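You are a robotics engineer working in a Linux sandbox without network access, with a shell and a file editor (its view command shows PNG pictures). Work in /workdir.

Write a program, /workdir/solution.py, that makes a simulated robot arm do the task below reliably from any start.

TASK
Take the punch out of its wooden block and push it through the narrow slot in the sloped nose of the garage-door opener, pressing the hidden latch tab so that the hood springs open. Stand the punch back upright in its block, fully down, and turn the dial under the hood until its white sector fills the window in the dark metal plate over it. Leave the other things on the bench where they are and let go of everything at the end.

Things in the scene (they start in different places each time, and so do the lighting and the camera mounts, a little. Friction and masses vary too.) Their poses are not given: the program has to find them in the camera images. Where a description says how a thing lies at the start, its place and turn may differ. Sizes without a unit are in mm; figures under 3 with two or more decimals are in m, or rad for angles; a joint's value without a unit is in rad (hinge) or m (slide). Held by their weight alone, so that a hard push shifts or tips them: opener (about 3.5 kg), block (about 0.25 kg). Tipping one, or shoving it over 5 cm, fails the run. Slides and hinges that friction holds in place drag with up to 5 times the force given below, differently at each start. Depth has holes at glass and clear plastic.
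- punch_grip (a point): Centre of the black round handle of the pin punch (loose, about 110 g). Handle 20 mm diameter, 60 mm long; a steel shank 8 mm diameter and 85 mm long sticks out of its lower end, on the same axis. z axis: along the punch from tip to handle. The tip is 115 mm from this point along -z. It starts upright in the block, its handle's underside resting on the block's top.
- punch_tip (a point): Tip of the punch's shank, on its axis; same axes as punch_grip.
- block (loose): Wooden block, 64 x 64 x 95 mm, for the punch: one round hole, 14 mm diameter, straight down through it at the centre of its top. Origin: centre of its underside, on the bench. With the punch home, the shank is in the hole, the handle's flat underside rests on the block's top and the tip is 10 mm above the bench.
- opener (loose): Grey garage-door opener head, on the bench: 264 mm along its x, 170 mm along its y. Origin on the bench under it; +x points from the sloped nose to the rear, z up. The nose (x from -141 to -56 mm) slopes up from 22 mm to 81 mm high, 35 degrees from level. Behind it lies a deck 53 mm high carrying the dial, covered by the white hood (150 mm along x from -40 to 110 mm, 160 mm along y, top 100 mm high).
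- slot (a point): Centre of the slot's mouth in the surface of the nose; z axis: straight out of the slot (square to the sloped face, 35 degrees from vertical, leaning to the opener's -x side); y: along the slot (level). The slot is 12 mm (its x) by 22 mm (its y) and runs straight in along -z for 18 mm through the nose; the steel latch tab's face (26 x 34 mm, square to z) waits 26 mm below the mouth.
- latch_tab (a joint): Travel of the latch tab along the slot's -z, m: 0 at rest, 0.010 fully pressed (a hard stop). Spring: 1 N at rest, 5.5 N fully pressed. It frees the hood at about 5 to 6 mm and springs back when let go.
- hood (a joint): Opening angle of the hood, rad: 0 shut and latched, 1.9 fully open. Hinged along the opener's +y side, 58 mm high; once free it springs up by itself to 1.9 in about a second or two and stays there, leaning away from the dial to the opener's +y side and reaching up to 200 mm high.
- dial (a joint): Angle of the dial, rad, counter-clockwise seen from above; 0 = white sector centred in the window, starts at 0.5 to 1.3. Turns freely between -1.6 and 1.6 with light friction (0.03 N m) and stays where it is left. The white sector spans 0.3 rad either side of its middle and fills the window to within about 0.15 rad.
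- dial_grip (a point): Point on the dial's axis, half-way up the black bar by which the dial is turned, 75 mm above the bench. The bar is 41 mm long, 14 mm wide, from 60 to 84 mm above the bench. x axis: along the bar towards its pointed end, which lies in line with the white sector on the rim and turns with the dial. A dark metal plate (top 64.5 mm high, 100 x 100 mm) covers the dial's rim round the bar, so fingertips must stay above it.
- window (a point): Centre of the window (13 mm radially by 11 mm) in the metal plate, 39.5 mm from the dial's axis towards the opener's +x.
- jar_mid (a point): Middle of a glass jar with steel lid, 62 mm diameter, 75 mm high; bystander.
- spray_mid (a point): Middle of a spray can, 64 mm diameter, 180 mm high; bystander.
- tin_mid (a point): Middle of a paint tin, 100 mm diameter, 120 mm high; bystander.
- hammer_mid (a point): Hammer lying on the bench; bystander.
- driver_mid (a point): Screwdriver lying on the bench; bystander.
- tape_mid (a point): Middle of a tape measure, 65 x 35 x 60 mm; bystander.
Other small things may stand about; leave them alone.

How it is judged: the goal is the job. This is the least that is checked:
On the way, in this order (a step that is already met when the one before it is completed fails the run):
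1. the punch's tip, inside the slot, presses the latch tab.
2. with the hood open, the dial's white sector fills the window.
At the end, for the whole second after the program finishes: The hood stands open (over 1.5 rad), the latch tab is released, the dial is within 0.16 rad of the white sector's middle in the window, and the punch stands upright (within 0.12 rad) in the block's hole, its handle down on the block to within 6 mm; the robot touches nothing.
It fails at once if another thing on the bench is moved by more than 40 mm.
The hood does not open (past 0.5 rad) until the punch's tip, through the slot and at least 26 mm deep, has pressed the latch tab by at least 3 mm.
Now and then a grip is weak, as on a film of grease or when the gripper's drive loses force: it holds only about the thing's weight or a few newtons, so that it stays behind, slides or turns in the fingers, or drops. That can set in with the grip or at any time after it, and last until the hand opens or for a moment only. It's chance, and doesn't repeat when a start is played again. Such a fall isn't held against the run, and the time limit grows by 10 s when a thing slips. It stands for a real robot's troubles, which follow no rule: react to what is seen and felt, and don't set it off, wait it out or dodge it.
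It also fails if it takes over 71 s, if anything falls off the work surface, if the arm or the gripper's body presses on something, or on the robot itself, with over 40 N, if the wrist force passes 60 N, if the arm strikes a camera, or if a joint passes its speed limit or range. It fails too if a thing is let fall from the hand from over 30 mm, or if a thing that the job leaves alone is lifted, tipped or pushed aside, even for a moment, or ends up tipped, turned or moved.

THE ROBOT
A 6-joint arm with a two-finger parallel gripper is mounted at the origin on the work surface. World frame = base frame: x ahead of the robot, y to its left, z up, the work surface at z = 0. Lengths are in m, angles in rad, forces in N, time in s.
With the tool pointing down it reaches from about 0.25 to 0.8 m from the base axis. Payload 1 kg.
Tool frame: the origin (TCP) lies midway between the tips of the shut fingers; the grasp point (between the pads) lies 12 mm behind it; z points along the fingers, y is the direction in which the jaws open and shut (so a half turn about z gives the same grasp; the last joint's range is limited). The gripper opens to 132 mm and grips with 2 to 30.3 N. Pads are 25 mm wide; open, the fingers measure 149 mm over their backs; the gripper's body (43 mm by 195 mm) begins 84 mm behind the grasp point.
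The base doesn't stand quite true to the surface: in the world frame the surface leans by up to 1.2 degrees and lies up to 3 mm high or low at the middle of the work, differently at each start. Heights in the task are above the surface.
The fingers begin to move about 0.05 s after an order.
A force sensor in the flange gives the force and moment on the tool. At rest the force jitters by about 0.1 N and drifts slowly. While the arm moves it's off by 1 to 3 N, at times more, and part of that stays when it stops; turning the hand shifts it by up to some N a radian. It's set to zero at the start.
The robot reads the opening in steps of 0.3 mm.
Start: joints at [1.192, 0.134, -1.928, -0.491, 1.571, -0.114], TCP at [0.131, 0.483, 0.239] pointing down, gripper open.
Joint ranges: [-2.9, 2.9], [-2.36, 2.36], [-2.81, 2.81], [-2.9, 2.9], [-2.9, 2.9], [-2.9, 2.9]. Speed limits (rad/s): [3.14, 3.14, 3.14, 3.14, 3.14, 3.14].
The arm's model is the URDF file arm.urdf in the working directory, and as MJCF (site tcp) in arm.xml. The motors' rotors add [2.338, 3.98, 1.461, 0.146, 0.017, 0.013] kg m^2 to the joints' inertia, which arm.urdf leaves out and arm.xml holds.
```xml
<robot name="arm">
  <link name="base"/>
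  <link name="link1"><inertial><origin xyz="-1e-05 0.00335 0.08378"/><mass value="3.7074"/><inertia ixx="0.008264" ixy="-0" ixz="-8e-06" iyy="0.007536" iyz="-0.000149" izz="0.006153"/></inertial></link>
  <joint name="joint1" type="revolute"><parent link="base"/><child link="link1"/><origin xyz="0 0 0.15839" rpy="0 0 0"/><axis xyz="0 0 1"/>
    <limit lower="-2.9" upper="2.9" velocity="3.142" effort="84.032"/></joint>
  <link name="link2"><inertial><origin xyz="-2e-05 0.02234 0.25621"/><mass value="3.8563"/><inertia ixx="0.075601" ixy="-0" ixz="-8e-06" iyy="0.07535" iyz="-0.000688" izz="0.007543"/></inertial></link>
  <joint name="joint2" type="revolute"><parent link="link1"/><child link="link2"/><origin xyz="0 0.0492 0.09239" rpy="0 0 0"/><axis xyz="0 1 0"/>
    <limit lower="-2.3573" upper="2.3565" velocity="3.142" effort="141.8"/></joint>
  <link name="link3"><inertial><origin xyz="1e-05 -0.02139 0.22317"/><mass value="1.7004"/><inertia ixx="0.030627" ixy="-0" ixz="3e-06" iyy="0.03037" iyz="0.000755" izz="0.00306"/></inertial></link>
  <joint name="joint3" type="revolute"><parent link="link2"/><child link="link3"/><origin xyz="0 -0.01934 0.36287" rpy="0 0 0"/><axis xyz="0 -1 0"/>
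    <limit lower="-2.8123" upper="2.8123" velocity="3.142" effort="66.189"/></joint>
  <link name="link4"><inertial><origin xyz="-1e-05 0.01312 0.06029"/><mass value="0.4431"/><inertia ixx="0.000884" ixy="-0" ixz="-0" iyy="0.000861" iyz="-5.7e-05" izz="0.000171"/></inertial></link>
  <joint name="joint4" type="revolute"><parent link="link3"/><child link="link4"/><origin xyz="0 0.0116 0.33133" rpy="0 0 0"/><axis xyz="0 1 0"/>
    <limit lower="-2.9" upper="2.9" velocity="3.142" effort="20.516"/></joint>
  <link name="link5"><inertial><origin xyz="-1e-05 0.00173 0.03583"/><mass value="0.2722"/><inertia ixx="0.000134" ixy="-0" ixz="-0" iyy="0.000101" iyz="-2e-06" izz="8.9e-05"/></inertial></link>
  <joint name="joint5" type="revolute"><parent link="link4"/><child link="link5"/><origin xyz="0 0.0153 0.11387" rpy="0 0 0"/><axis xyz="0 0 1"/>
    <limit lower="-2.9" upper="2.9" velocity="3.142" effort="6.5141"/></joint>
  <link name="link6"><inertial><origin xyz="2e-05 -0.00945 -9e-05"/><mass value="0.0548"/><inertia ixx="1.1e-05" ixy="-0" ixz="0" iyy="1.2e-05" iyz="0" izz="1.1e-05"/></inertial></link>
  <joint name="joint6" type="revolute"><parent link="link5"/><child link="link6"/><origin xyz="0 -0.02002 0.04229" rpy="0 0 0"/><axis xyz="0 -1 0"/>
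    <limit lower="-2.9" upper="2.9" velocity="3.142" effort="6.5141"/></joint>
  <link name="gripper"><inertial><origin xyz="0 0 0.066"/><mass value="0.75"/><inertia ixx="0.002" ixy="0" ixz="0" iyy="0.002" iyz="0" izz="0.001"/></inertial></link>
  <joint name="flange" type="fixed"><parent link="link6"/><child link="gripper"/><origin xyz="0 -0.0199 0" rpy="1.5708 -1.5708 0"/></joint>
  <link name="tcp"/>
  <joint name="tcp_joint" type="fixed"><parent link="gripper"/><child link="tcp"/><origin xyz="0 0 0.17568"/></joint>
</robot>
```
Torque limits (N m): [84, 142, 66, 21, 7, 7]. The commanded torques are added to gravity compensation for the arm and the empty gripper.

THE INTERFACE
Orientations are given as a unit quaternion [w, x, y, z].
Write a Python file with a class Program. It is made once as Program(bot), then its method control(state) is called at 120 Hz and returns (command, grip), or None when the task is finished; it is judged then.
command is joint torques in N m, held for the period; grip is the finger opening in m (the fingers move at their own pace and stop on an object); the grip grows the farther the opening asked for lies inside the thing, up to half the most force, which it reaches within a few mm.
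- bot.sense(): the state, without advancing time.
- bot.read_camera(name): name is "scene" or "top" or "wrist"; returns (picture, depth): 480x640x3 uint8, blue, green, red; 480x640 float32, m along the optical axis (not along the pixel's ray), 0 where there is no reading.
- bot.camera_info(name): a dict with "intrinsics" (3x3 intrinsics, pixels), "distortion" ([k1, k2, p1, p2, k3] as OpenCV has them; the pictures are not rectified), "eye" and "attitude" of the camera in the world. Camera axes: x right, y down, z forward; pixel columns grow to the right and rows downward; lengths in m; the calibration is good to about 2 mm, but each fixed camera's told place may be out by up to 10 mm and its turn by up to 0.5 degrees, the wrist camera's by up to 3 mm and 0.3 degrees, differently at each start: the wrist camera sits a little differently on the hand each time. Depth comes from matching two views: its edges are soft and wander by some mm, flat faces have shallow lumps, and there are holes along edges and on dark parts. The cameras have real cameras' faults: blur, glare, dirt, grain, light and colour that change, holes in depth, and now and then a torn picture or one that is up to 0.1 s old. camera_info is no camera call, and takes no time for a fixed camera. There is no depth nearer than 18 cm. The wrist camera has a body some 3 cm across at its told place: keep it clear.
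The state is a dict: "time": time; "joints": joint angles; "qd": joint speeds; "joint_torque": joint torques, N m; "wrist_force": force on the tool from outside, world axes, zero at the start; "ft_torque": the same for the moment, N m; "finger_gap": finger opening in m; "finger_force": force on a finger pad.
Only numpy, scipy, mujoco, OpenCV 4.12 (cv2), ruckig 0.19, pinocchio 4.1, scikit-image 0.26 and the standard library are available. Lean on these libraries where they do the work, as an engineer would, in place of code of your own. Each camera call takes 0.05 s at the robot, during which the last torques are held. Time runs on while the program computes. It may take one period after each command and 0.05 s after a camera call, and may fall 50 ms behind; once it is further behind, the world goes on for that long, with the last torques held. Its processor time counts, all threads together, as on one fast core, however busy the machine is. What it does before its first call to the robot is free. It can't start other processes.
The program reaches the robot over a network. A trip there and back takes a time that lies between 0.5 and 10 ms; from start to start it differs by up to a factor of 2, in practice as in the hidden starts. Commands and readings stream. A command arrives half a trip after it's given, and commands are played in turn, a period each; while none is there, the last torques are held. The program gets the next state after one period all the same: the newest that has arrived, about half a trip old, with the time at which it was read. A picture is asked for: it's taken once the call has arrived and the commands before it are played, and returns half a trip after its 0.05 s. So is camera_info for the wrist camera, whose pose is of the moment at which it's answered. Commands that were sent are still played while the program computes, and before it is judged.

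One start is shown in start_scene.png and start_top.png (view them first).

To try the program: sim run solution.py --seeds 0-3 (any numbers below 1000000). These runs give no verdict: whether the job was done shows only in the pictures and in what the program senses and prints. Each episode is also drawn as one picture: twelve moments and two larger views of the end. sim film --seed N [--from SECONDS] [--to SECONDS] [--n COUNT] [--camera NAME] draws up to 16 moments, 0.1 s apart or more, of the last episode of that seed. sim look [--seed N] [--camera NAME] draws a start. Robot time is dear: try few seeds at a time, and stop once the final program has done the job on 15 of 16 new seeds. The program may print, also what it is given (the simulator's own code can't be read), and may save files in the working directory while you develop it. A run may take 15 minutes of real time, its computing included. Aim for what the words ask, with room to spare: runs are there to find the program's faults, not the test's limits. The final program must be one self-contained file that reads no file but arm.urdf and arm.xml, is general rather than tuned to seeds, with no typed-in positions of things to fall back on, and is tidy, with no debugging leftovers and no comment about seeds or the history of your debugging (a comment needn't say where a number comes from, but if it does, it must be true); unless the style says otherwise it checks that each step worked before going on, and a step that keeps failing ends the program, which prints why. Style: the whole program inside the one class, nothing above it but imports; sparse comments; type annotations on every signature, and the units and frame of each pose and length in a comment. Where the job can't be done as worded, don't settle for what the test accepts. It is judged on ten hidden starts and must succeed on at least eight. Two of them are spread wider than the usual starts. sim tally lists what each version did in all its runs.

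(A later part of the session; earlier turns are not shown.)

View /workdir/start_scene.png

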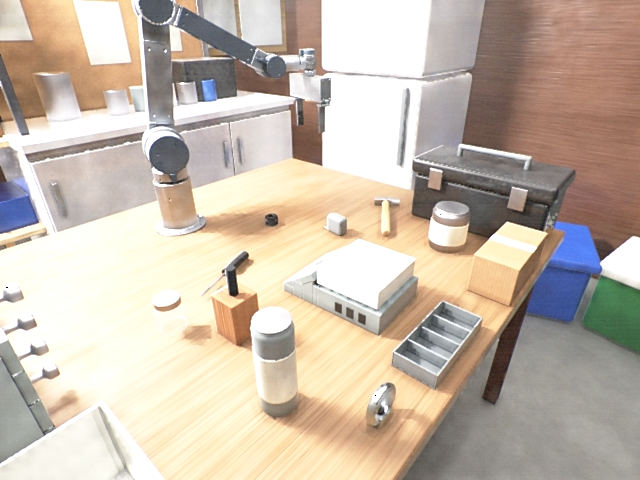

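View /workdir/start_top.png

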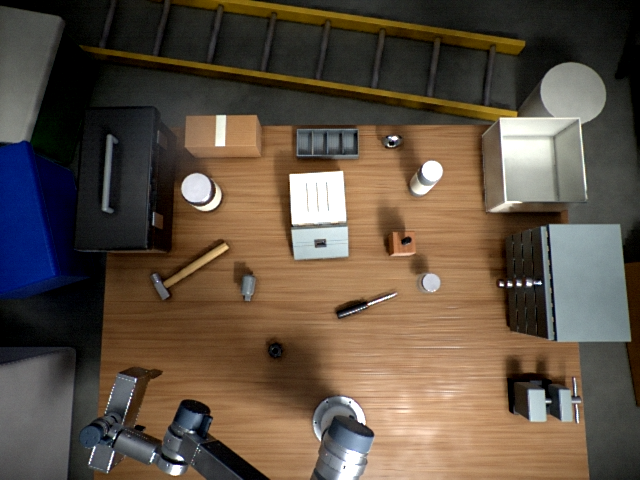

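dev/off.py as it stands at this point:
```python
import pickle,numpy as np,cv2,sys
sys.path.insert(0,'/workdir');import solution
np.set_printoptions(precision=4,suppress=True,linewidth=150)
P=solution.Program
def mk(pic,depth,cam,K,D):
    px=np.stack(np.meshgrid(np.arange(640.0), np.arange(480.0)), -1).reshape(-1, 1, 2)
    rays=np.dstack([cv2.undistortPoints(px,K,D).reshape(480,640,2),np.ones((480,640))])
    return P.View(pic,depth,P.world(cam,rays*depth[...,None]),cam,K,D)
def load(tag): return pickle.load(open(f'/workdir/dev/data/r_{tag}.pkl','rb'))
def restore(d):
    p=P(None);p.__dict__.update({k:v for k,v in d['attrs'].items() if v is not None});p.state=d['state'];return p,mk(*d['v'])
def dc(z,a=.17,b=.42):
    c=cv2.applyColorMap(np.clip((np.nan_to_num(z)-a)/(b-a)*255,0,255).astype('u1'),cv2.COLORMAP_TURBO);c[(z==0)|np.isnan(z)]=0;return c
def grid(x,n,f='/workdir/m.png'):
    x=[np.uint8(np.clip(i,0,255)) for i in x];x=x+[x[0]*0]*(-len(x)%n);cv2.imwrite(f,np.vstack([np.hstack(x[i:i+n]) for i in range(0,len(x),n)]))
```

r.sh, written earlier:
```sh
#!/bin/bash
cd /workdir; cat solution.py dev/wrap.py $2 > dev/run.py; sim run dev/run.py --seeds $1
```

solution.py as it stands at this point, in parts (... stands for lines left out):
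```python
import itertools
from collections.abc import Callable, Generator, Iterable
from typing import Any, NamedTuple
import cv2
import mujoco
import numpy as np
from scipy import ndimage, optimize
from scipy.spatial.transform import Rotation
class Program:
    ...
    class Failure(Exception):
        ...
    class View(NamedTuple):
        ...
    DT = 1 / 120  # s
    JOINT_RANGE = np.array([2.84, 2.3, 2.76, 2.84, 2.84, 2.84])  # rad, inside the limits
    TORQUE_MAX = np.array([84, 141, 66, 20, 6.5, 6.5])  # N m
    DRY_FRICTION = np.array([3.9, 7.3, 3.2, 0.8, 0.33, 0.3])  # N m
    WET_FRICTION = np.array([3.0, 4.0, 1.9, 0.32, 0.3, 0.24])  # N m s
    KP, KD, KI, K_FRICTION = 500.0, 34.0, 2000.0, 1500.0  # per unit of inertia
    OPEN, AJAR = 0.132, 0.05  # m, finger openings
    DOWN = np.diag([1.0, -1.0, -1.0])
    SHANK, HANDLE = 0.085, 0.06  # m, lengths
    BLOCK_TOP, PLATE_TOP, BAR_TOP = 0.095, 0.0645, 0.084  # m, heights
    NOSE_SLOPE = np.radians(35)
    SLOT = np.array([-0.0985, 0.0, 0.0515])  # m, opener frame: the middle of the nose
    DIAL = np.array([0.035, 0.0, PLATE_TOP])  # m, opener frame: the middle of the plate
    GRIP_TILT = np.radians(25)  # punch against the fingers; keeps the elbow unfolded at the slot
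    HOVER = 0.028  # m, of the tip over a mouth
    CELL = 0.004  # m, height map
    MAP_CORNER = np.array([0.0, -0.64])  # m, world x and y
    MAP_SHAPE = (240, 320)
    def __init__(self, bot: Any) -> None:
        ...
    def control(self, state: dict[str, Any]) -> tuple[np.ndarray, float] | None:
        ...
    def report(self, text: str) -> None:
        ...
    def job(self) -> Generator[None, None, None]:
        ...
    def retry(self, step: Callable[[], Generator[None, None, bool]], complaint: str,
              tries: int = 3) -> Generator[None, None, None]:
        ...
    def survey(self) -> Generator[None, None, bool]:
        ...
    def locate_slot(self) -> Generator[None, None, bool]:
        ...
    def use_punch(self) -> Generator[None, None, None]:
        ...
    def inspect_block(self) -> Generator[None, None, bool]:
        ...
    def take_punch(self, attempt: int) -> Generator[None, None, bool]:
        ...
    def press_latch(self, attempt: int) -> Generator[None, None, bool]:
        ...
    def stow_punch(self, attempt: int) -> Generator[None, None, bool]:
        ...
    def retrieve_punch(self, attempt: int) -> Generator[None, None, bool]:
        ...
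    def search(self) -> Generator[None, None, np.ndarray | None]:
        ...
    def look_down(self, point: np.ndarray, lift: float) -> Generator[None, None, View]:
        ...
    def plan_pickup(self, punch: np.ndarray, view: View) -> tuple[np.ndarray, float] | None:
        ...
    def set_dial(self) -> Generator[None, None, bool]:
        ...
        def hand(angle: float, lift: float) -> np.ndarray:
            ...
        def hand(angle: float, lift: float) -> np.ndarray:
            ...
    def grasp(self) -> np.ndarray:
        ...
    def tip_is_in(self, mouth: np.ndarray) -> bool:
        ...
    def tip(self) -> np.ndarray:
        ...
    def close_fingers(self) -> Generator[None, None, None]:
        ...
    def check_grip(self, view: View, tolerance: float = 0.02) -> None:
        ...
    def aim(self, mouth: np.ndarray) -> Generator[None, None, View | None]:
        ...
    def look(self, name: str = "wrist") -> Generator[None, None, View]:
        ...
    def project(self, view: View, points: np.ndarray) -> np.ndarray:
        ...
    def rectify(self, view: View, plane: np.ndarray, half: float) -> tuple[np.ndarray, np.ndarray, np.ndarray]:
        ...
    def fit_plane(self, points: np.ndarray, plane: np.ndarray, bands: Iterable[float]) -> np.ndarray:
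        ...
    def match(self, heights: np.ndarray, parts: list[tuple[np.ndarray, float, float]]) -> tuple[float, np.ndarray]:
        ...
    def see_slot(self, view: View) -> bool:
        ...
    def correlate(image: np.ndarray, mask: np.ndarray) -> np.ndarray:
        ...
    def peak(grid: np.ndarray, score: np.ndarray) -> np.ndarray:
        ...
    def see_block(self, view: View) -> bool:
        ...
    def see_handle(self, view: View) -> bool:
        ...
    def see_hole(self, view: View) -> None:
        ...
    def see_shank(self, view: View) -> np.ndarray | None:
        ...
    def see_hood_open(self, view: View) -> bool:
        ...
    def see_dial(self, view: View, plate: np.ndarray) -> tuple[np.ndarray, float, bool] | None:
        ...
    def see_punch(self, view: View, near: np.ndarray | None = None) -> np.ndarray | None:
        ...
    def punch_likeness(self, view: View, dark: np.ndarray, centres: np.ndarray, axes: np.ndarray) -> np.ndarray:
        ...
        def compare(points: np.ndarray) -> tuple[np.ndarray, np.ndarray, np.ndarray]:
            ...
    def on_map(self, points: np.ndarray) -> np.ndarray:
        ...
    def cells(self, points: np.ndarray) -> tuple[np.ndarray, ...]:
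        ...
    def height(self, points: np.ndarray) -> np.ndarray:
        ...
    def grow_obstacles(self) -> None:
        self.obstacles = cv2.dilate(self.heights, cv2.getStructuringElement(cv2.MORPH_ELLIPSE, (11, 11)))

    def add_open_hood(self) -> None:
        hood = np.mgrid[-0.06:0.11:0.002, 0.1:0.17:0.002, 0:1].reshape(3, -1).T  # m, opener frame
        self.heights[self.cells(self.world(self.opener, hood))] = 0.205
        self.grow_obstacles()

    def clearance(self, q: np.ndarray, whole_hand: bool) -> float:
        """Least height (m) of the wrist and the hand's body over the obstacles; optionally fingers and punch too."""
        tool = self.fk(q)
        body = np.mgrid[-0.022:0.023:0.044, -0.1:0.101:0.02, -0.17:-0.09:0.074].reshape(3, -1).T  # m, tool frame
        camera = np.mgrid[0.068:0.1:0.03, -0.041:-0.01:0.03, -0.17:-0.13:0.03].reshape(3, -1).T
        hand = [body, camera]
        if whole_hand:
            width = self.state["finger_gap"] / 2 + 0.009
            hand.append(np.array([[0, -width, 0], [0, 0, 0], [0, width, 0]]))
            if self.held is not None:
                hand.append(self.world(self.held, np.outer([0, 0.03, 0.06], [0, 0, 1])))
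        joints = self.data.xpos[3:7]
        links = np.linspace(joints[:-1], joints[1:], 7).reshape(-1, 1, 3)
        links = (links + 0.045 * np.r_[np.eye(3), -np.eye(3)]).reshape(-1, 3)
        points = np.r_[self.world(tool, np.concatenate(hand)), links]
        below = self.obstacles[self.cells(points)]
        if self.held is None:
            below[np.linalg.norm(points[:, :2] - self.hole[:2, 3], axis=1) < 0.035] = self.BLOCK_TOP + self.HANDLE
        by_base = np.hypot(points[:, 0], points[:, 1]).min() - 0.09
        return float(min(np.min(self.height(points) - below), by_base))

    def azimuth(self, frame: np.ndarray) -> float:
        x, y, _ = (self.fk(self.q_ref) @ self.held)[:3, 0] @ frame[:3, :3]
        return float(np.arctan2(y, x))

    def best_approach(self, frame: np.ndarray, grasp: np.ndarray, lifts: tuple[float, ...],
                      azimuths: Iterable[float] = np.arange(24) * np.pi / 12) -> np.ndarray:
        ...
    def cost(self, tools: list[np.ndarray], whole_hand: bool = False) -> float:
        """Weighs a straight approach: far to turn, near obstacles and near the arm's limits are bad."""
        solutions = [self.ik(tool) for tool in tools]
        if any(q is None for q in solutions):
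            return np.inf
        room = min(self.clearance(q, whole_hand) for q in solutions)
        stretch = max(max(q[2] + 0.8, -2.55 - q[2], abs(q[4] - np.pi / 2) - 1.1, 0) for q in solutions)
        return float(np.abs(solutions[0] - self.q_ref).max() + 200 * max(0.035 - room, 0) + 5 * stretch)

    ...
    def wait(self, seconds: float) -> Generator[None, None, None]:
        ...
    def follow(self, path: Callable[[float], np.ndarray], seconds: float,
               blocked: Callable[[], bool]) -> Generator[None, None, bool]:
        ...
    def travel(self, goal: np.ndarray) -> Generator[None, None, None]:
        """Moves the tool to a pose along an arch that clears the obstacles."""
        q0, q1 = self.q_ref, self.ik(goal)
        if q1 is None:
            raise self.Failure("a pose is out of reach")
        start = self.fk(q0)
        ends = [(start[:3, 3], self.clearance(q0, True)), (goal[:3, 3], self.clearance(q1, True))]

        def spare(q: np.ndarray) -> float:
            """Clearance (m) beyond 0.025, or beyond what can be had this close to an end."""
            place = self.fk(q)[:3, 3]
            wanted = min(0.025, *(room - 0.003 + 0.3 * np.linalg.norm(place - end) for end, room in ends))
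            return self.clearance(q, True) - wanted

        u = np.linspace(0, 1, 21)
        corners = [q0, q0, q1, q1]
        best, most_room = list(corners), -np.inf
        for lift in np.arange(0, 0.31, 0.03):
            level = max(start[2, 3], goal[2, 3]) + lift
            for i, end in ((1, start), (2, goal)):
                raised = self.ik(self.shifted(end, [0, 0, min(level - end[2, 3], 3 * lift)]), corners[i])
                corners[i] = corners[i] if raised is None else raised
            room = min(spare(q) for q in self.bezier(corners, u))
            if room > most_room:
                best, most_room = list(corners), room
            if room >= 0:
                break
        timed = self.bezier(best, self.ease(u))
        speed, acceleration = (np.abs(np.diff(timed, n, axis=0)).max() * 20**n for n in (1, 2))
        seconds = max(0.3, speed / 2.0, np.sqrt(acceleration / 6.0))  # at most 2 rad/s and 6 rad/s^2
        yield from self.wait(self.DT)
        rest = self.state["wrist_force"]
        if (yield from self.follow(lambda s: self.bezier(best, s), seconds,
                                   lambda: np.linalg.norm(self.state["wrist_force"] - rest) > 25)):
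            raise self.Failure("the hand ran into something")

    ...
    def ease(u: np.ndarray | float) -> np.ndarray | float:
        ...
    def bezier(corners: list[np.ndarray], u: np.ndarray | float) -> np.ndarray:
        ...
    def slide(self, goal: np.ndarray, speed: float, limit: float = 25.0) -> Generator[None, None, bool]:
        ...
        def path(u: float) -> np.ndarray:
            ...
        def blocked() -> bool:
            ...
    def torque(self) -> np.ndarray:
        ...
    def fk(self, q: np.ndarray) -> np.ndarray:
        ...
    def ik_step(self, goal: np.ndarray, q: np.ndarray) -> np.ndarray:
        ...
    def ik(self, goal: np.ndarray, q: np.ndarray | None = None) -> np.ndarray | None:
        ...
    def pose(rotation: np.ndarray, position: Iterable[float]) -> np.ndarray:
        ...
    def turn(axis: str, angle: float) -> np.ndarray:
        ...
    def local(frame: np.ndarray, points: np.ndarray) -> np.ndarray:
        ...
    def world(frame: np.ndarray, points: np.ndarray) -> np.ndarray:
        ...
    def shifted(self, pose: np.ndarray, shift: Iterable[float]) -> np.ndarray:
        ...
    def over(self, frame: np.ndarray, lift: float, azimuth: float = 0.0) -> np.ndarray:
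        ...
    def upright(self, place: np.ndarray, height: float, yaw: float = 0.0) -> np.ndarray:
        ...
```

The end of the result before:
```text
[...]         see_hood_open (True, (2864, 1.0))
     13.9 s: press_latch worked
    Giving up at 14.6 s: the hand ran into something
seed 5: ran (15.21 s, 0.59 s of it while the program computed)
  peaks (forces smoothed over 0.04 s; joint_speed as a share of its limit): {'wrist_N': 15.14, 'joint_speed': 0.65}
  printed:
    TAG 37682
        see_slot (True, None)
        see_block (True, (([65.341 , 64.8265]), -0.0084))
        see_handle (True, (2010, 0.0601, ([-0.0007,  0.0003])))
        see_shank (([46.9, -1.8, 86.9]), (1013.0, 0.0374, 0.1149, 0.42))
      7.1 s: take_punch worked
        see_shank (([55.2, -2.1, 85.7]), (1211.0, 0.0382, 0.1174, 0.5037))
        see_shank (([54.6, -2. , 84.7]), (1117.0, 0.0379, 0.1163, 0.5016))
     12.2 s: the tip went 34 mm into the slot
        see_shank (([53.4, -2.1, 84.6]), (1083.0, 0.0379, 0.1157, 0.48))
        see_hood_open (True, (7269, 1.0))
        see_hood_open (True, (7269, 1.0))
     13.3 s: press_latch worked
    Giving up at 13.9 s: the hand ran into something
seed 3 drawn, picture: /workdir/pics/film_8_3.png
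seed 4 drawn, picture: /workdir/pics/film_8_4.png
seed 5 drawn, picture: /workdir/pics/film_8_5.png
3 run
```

```bash
cd /workdir; cat > dev/o5.py <<'E'
from off import *
V,L=load(37529);p,v=restore(V[-1])
for r in L[::8]:
    if 7.7<r[0]<10 or r[0]>13.6:
        T=p.fk(r[1:7]);tip=(T@p.held)[:3,3];print('%.2f'%r[0],r[13:19].round(2),(p.local(p.opener,tip)*1e3).round(0),r[31:34].round(1),round(p.clearance(r[13:19],True),3))
E
python dev/o5.py; sim film --seed 3 --from 8 --to 14.5 --n 16
```

```text
7.86 [-0.48  0.6  -1.32 -0.22  1.17 -1.24] [   6. -343.  126.] [-0.1 -1.  -2.8] 0.03
7.92 [-0.48  0.6  -1.32 -0.22  1.17 -1.24] [   5. -343.  126.] [-0.1 -1.3 -2.7] 0.03
7.99 [-0.48  0.6  -1.32 -0.22  1.17 -1.24] [   6. -344.  126.] [-0.6 -1.  -2.6] 0.03
8.06 [-0.48  0.6  -1.32 -0.22  1.17 -1.23] [   7. -342.  125.] [ 0.4 -1.4 -2.2] 0.03
8.12 [-0.48  0.6  -1.32 -0.23  1.17 -1.23] [   7. -340.  124.] [ 0.1 -1.9 -2. ] 0.03
8.19 [-0.47  0.59 -1.33 -0.23  1.18 -1.22] [   8. -338.  124.] [ 0.1 -2.9 -2.6] 0.029
8.26 [-0.47  0.58 -1.36 -0.25  1.18 -1.2 ] [   9. -333.  123.] [-0.6 -1.6 -1.8] 0.027
8.32 [-0.46  0.57 -1.39 -0.28  1.2  -1.17] [  11. -323.  121.] [ 0.8 -2.8 -1.7] 0.025
8.39 [-0.44  0.54 -1.45 -0.32  1.22 -1.13] [  13. -307.  117.] [-0.2 -4.3 -0.7] 0.022
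8.46 [-0.42  0.51 -1.53 -0.38  1.24 -1.06] [  15. -285.  113.] [ 1.5 -2.4 -1.4] 0.045
8.53 [-0.39  0.46 -1.62 -0.46  1.28 -0.98] [  16. -257.  108.] [ 2.2 -2.9 -1.8] 0.03
8.59 [-0.36  0.41 -1.74 -0.55  1.32 -0.88] [  13. -224.  102.] [ 2.  -2.  -0.7] 0.012
8.66 [-0.32  0.35 -1.87 -0.65  1.36 -0.77] [   6. -187.   97.] [ 1.2 -0.3 -1.5] -0.008
8.72 [-0.28  0.28 -2.01 -0.76  1.41 -0.66] [  -6. -149.   92.] [ 2.5 -0.8 -3.3] -0.029
8.79 [-0.24  0.22 -2.14 -0.86  1.45 -0.54] [ -22. -113.   88.] [ 0.1 -0.6 -1.7] -0.049
8.86 [-0.21  0.17 -2.26 -0.96  1.49 -0.44] [-41. -81.  85.] [-0.4 -0.8 -2.6] -0.064
8.93 [-0.18  0.12 -2.36 -1.04  1.53 -0.35] [-59. -56.  83.] [ 1.2 -2.1 -1.4] -0.068
8.99 [-0.16  0.08 -2.44 -1.1   1.56 -0.28] [-76. -35.  81.] [ 0.4 -1.6 -1.8] -0.062
9.06 [-0.14  0.05 -2.5  -1.15  1.58 -0.23] [-89. -20.  80.] [-0.1  0.4 -1.9] -0.064
9.12 [-0.13  0.03 -2.55 -1.18  1.59 -0.2 ] [-98. -10.  79.] [-0.1 -2.1 -1.8] -0.067
9.19 [-0.12  0.02 -2.57 -1.2   1.6  -0.18] [-104.   -5.   79.] [-0.4 -1.5 -1.4] -0.07
9.26 [-0.12  0.02 -2.58 -1.21  1.61 -0.17] [-107.   -2.   79.] [-0.4 -1.8 -1.4] -0.072
9.32 [-0.11  0.01 -2.59 -1.22  1.61 -0.16] [-108.   -1.   79.] [-0.3 -1.9 -1.7] -0.072
9.39 [-0.11  0.01 -2.59 -1.22  1.61 -0.16] [-109.   -1.   79.] [-0.1 -1.9 -2.2] -0.072
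9.46 [-0.11  0.01 -2.59 -1.22  1.61 -0.16] [-109.   -1.   79.] [-0.3 -1.9 -2.1] -0.072
9.53 [-0.11  0.01 -2.59 -1.22  1.61 -0.16] [-109.   -1.   79.] [ 0.2 -2.1 -1.8] -0.072
9.59 [-0.11  0.01 -2.59 -1.22  1.61 -0.16] [-109.   -1.   79.] [-0.  -2.  -1.6] -0.072
9.66 [-0.11  0.01 -2.59 -1.22  1.61 -0.16] [-109.   -1.   79.] [ 0.2 -1.9 -1.8] -0.072
9.72 [-0.11  0.01 -2.59 -1.22  1.61 -0.16] [-109.   -1.   79.] [ 0.1 -1.9 -1.7] -0.072
9.95 [-0.11  0.01 -2.59 -1.21  1.61 -0.16] [-109.   -0.   79.] [-0.  -2.3 -1.6] -0.073
13.86 [-0.11 -0.01 -2.55 -1.09  1.6  -0.16] [-115.   -1.   74.] [ 0.7 -1.6 -2.5] -0.075
13.93 [-0.11 -0.01 -2.55 -1.09  1.6  -0.16] [-115.   -1.   74.] [ 0.7 -1.4 -2.6] -0.075
13.99 [-0.11 -0.01 -2.55 -1.09  1.6  -0.16] [-115.   -1.   74.] [ 0.4 -1.6 -2.5] -0.075
14.06 [-0.11 -0.01 -2.55 -1.09  1.6  -0.15] [-114.   -1.   75.] [-0.8 -1.3 -2. ] -0.075
14.12 [-0.11 -0.   -2.54 -1.09  1.6  -0.15] [-113.   -1.   75.] [-1.1 -0.9 -2.2] -0.075
14.19 [-0.12  0.   -2.53 -1.08  1.6  -0.14] [-109.   -3.   75.] [-0.4 -1.6 -2. ] -0.074
14.26 [-0.13  0.01 -2.5  -1.06  1.61 -0.11] [-103.   -8.   76.] [-1.6 -0.8 -2.9] -0.071
14.32 [-0.15  0.03 -2.46 -1.02  1.63 -0.08] [-93. -17.  77.] [-0.9 -0.4 -2. ] -0.066
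14.39 [-0.18  0.06 -2.4  -0.97  1.65 -0.02] [-79. -31.  79.] [-1.4 -0.7 -1.3] -0.063
picture: /workdir/pics/part_0_3.png
```

```bash
cd /workdir; cat > dev/edlib.py <<'E'
class Ed:
    def __enter__(e): e.s=open('/workdir/solution.py').read();return e
    def __exit__(e,t,*a):
        if t is None: open('/workdir/solution.py','w').write(e.s)
    def between(e,a,b,new):
        i=e.s.index(a);j=e.s.index(b,i);e.s=e.s[:i]+new+e.s[j:]
    def rep(e,a,b):
        assert e.s.count(a)==1,(a,e.s.count(a));e.s=e.s.replace(a,b)
E
cd dev; python - <<'E'
from edlib import *
with Ed() as e:
    e.rep('''whole_hand: bool) -> float:
        """Least height (m) of the wrist and the hand's body over the obstacles; optionally fingers and punch too."""''','''whole_hand: bool) -> np.ndarray:
        """Room (m) under points of the forearm, wrist and hand; `whole_hand` adds the fingers and punch."""''')
    e.between("        by_base =","    def azimuth",'''        by_base = np.maximum(np.hypot(points[:, 0], points[:, 1]) - 0.085, points[:, 2] - 0.34)
        return np.minimum(self.height(points) - below, by_base)

''')
    e.rep("min(self.clearance(q, whole_hand) for","min(self.clearance(q, whole_hand).min() for")
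    e.between("            wanted = min(0.025","        u = np.linspace(0, 1, 21)",'''            wanted = np.minimum(*(room - 0.003 + 0.3 * np.linalg.norm(place - end) for end, room in ends))
            return float(np.min(self.clearance(q, True) - np.minimum(wanted, 0.025)))

''')
    e.rep("        timed = self.bezier","        self.dbg2 = (lift, most_room)\n        if most_room < -0.02:\n            raise self.Failure(\"there is no free path\")\n        timed = self.bezier")
E
cat > o6.py <<'E'
from off import *
import time
for tag in (37529,40257,37682):
    V,L=load(tag)
    for a,b in ((2,3),(4,5),(5,4)):
        p,v=restore(V[a]);p.held=p.grasp() if a>2 else None
        t=time.time();Q=[]
        for _ in p.travel(p.fk(V[b]['attrs']['q_ref'])): Q.append(p.q_ref)
        Q=np.array(Q);tips=np.array([p.local(p.opener,(p.fk(q)@p.grasp())[:3,3]) for q in Q])
        print(tag,p.dbg2,len(Q)/120,round(time.time()-t,2),min(p.clearance(q,True).min() for q in Q),(tips[::len(Q)//9,1:]*1e3).round().astype(int).tolist())
E
cd ..; python dev/o6.py
```

```text
37529 (np.float64(0.0), 0.008342816021520504) 1.7416666666666667 0.01 0.033342816021520505 [[0, 74], [0, 74], [-5, 75], [-35, 75], [-114, 78], [-222, 87], [-307, 98], [-341, 104], [-348, 105], [-348, 105]]
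37529 (np.float64(0.03), 0.0029999999996000865) 1.725 0.01 0.017348159664232296 [[-350, 124], [-350, 125], [-344, 132], [-307, 146], [-219, 159], [-110, 147], [-36, 116], [-7, 89], [-2, 75]]
37529 (np.float64(0.03), 0.002999999999999999) 1.725 0.01 0.017348158242836698 [[-2, 73], [-2, 76], [-8, 90], [-38, 118], [-115, 148], [-223, 159], [-310, 146], [-345, 131], [-350, 125]]
40257 (np.float64(0.0), 0.023728916515404395) 1.7166666666666666 0.01 0.047362228690724456 [[0, 74], [0, 74], [-3, 75], [-25, 76], [-91, 80], [-204, 88], [-310, 97], [-364, 103], [-376, 105], [-377, 105]]
40257 (np.float64(0.06), 0.0029999999995242808) 1.8333333333333333 0.01 0.008988852592451482 [[-380, 124], [-380, 126], [-374, 137], [-335, 157], [-239, 174], [-120, 169], [-37, 138], [-7, 102], [-2, 79], [-3, 73]]
40257 (np.float64(0.06), 0.003) 1.8333333333333333 0.01 0.008988864108349495 [[-3, 73], [-2, 77], [-5, 98], [-31, 133], [-106, 166], [-224, 175], [-326, 160], [-372, 139], [-380, 126], [-380, 124]]
37682 (np.float64(0.0), 0.013996748838357186) 1.5916666666666666 0.01 0.03784020953902467 [[0, 74], [0, 74], [-8, 74], [-58, 71], [-193, 69], [-378, 77], [-507, 94], [-553, 103], [-561, 105], [-561, 105]]
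37682 (np.float64(0.06), 0.0029999999959782232) 1.6 0.01 0.023537786839972957 [[-562, 121], [-561, 123], [-555, 133], [-510, 148], [-388, 155], [-205, 148], [-63, 126], [-9, 98], [-2, 78], [-2, 73]]
37682 (np.float64(0.06), 0.00299999985324571) 1.6 0.01 0.023537783620557515 [[-2, 73], [-2, 77], [-7, 96], [-55, 124], [-188, 146], [-372, 155], [-503, 149], [-553, 135], [-561, 124], [-562, 121]]
```

```bash
cd /workdir; dev/r.sh 3-5
```

```text
seed 3: ran (31.46 s, 0.56 s of it while the program computed)
  peaks (forces smoothed over 0.04 s; joint_speed as a share of its limit): {'wrist_N': 9.23, 'joint_speed': 0.65}
  printed:
    TAG 37529
        see_slot (True, None)
        see_block (True, (([65.216 , 64.2336]), 0.0029))
        see_handle (True, (2255, 0.0604, ([-0.0003, -0.0008])))
        see_shank (([48. , -2.2, 86.2]), (1060.0, 0.0371, 0.1148, 0.4336))
      7.8 s: take_punch worked
        see_shank (([48.2, -2.1, 86.8]), (1083.0, 0.0371, 0.1153, 0.4333))
     12.4 s: the tip went 34 mm into the slot
        see_shank (([47.8, -2.2, 86. ]), (1042.0, 0.0373, 0.1145, 0.4323))
        see_hood_open (True, (9918, 1.0))
        see_hood_open (True, (9918, 1.0))
     13.5 s: press_latch worked
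        see_shank (([48.2, -2.2, 86.4]), (1092.0, 0.0372, 0.115, 0.4349))
        see_block (True, (([65.4244, 64.7183]), -0.0))
        see_hole (None, (0.6514, ([-0.0006,  0.0005,  0.    ])))
     18.1 s: the tip went 83 mm into the block
     19.2 s: stow_punch worked
        see_block (True, (([65.3331, 65.6153]), 0.0001))
        see_handle (True, (2410, 0.0603, ([-0.0004,  0.0007])))
        see_dial ((([585.8,  36.5,  63.6]), 1.0922, False), (0.794, 1350, ([ 0.0004, -0.0006]), 71.9443, ([31.0872, 40.1471])))
        see_dial ((([583.7,  36.3,  63.6]), 1.0766, False), (0.8135, 1304, ([-0.0002,  0.0004]), 85.1283, ([36.4095, 50.4759])))
     23.4 s: the dial stands at 1.08 rad [ 0.001  -0.0018  0.    ]
     25.3 s: top -0.0010
        see_dial ((([585.8,  36.3,  63.6]), -0.0058, True), (0.7959, 1330, ([0.0005, 0.0006]), 70.6224, ([110.7106, 122.7643])))
     30.1 s: done
seed 4: ran (31.19 s, 0.61 s of it while the program computed)
  peaks (forces smoothed over 0.04 s; joint_speed as a share of its limit): {'wrist_N': 13.64, 'joint_speed': 0.65}
  printed:
    TAG 40257
        see_slot (True, None)
        see_block (True, (([64.9373, 63.9839]), -0.0116))
        see_handle (True, (2154, 0.0602, ([0.0007, 0.0012])))
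        see_shank (([48.6, -2.6, 86.6]), (1085.0, 0.0379, 0.1153, 0.4293))
      7.5 s: take_punch worked
        see_shank (([48.7, -2.4, 87.5]), (1152.0, 0.0375, 0.1162, 0.4238))
     12.2 s: the tip went 34 mm into the slot
        see_shank (([48.6, -2.5, 87.2]), (1101.0, 0.0377, 0.1159, 0.4248))
        see_hood_open (True, (9946, 1.0))
        see_hood_open (True, (9946, 1.0))
     13.2 s: press_latch worked
        see_shank (([49.5, -2.6, 89. ]), (1108.0, 0.0375, 0.1179, 0.4254))
        see_block (True, (([65.2962, 64.5369]), -0.0002))
        see_hole (None, (0.6695, ([-0.0005, -0.0004,  0.    ])))
     18.1 s: the tip went 86 mm into the block
     19.2 s: stow_punch worked
        see_block (True, (([66.641, 64.267]), 0.0))
        see_handle (True, (2341, 0.0602, ([ 0.0005, -0.0014])))
        see_dial ((([663. ,   7.7,  63. ]), 1.0233, False), (0.8587, 1394, ([ 0.0003, -0.0004]), 95.1261, ([38.4307, 52.8644])))
        see_dial ((([661. ,   9.7,  63. ]), 1.0567, False), (0.8726, 1256, ([-0.0005,  0.0002]), 93.9953, ([34.6286, 52.9072])))
     23.4 s: the dial stands at 1.04 rad [ 0.0024 -0.0014  0.    ]
     25.2 s: top 0.0032
        see_dial ((([662.2,   8.1,  63. ]), -0.0002, True), (0.8558, 1348, ([0.0004, 0.0005]), 97.0182, ([132.0959, 155.1198])))
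     29.8 s: done
seed 5: ran (29.18 s, 0.67 s of it while the program computed)
  peaks (forces smoothed over 0.04 s; joint_speed as a share of its limit): {'wrist_N': 7.91, 'joint_speed': 0.65}
  printed:
    TAG 37682
        see_slot (True, None)
        see_block (True, (([65.5982, 64.8265]), -0.0084))
        see_handle (True, (2130, 0.0601, ([-0.0004,  0.    ])))
        see_shank (([47.4, -1.8, 85.7]), (1031.0, 0.0376, 0.114, 0.4413))
      7.0 s: take_punch worked
        see_shank (([48.1, -1.6, 87.3]), (1048.0, 0.0371, 0.1158, 0.4417))
     11.3 s: the tip went 34 mm into the slot
        see_shank (([47.1, -1.8, 85.7]), (1017.0, 0.0369, 0.1139, 0.4377))
        see_hood_open (True, (9823, 1.0))
        see_hood_open (True, (9823, 1.0))
     12.4 s: press_latch worked
        see_shank (([47.5, -1.8, 86. ]), (1029.0, 0.0374, 0.1143, 0.4415))
        see_block (True, (([65.7725, 65.1894]), -0.0002))
        see_hole (None, (0.6075, ([-0.0006,  0.0001,  0.    ])))
     16.8 s: the tip went 82 mm into the block
     17.9 s: stow_punch worked
        see_block (True, (([66.906 , 65.1234]), 0.0))
        see_handle (True, (2262, 0.0603, ([ 0.0005, -0.0004])))
        see_dial ((([654.8, 190.1,  64.9]), 0.7568, False), (0.7899, 1310, ([-0.0001, -0.0002]), 58.0687, ([26.1374, 36.4977])))
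        see_dial ((([653.5, 192.4,  65. ]), 0.7635, False), (0.8065, 1235, ([-0.0004,  0.0004]), 64.3444, ([21.4643, 29.1838])))
     21.5 s: the dial stands at 0.76 rad [ 0.0034 -0.001   0.    ]
     23.4 s: top 0.0010
        see_dial ((([654.7, 190.1,  65. ]), 0.0061, True), (0.7925, 1298, ([0.    , 0.0006]), 58.1458, ([113.5311, 174.7331])))
     27.8 s: done
seed 3 drawn, picture: /workdir/pics/film_11_3.png
seed 4 drawn, picture: /workdir/pics/film_11_4.png
seed 5 drawn, picture: /workdir/pics/film_11_5.png
3 run
```

View /workdir/pics/film_11_4.png

```bash
cd /workdir; cat > dev/o7.py <<'E'
from off import *
ims=[]
for tag in map(int,sys.argv[1:]):
    V,L=load(tag);p,v=restore(V[-1]);r=p.see_dial(v,p.pose(p.opener[:3,:3],p.world(p.opener,p.DIAL)))
    g,c,_=p.rectify(v,p.over(r[0],-.005),.055);ims.append(cv2.resize(c[::-1,::-1],None,fx=2,fy=2))
grid(ims,4)
E
python dev/o7.py 37529 40257 37682
```

View /workdir/m.png

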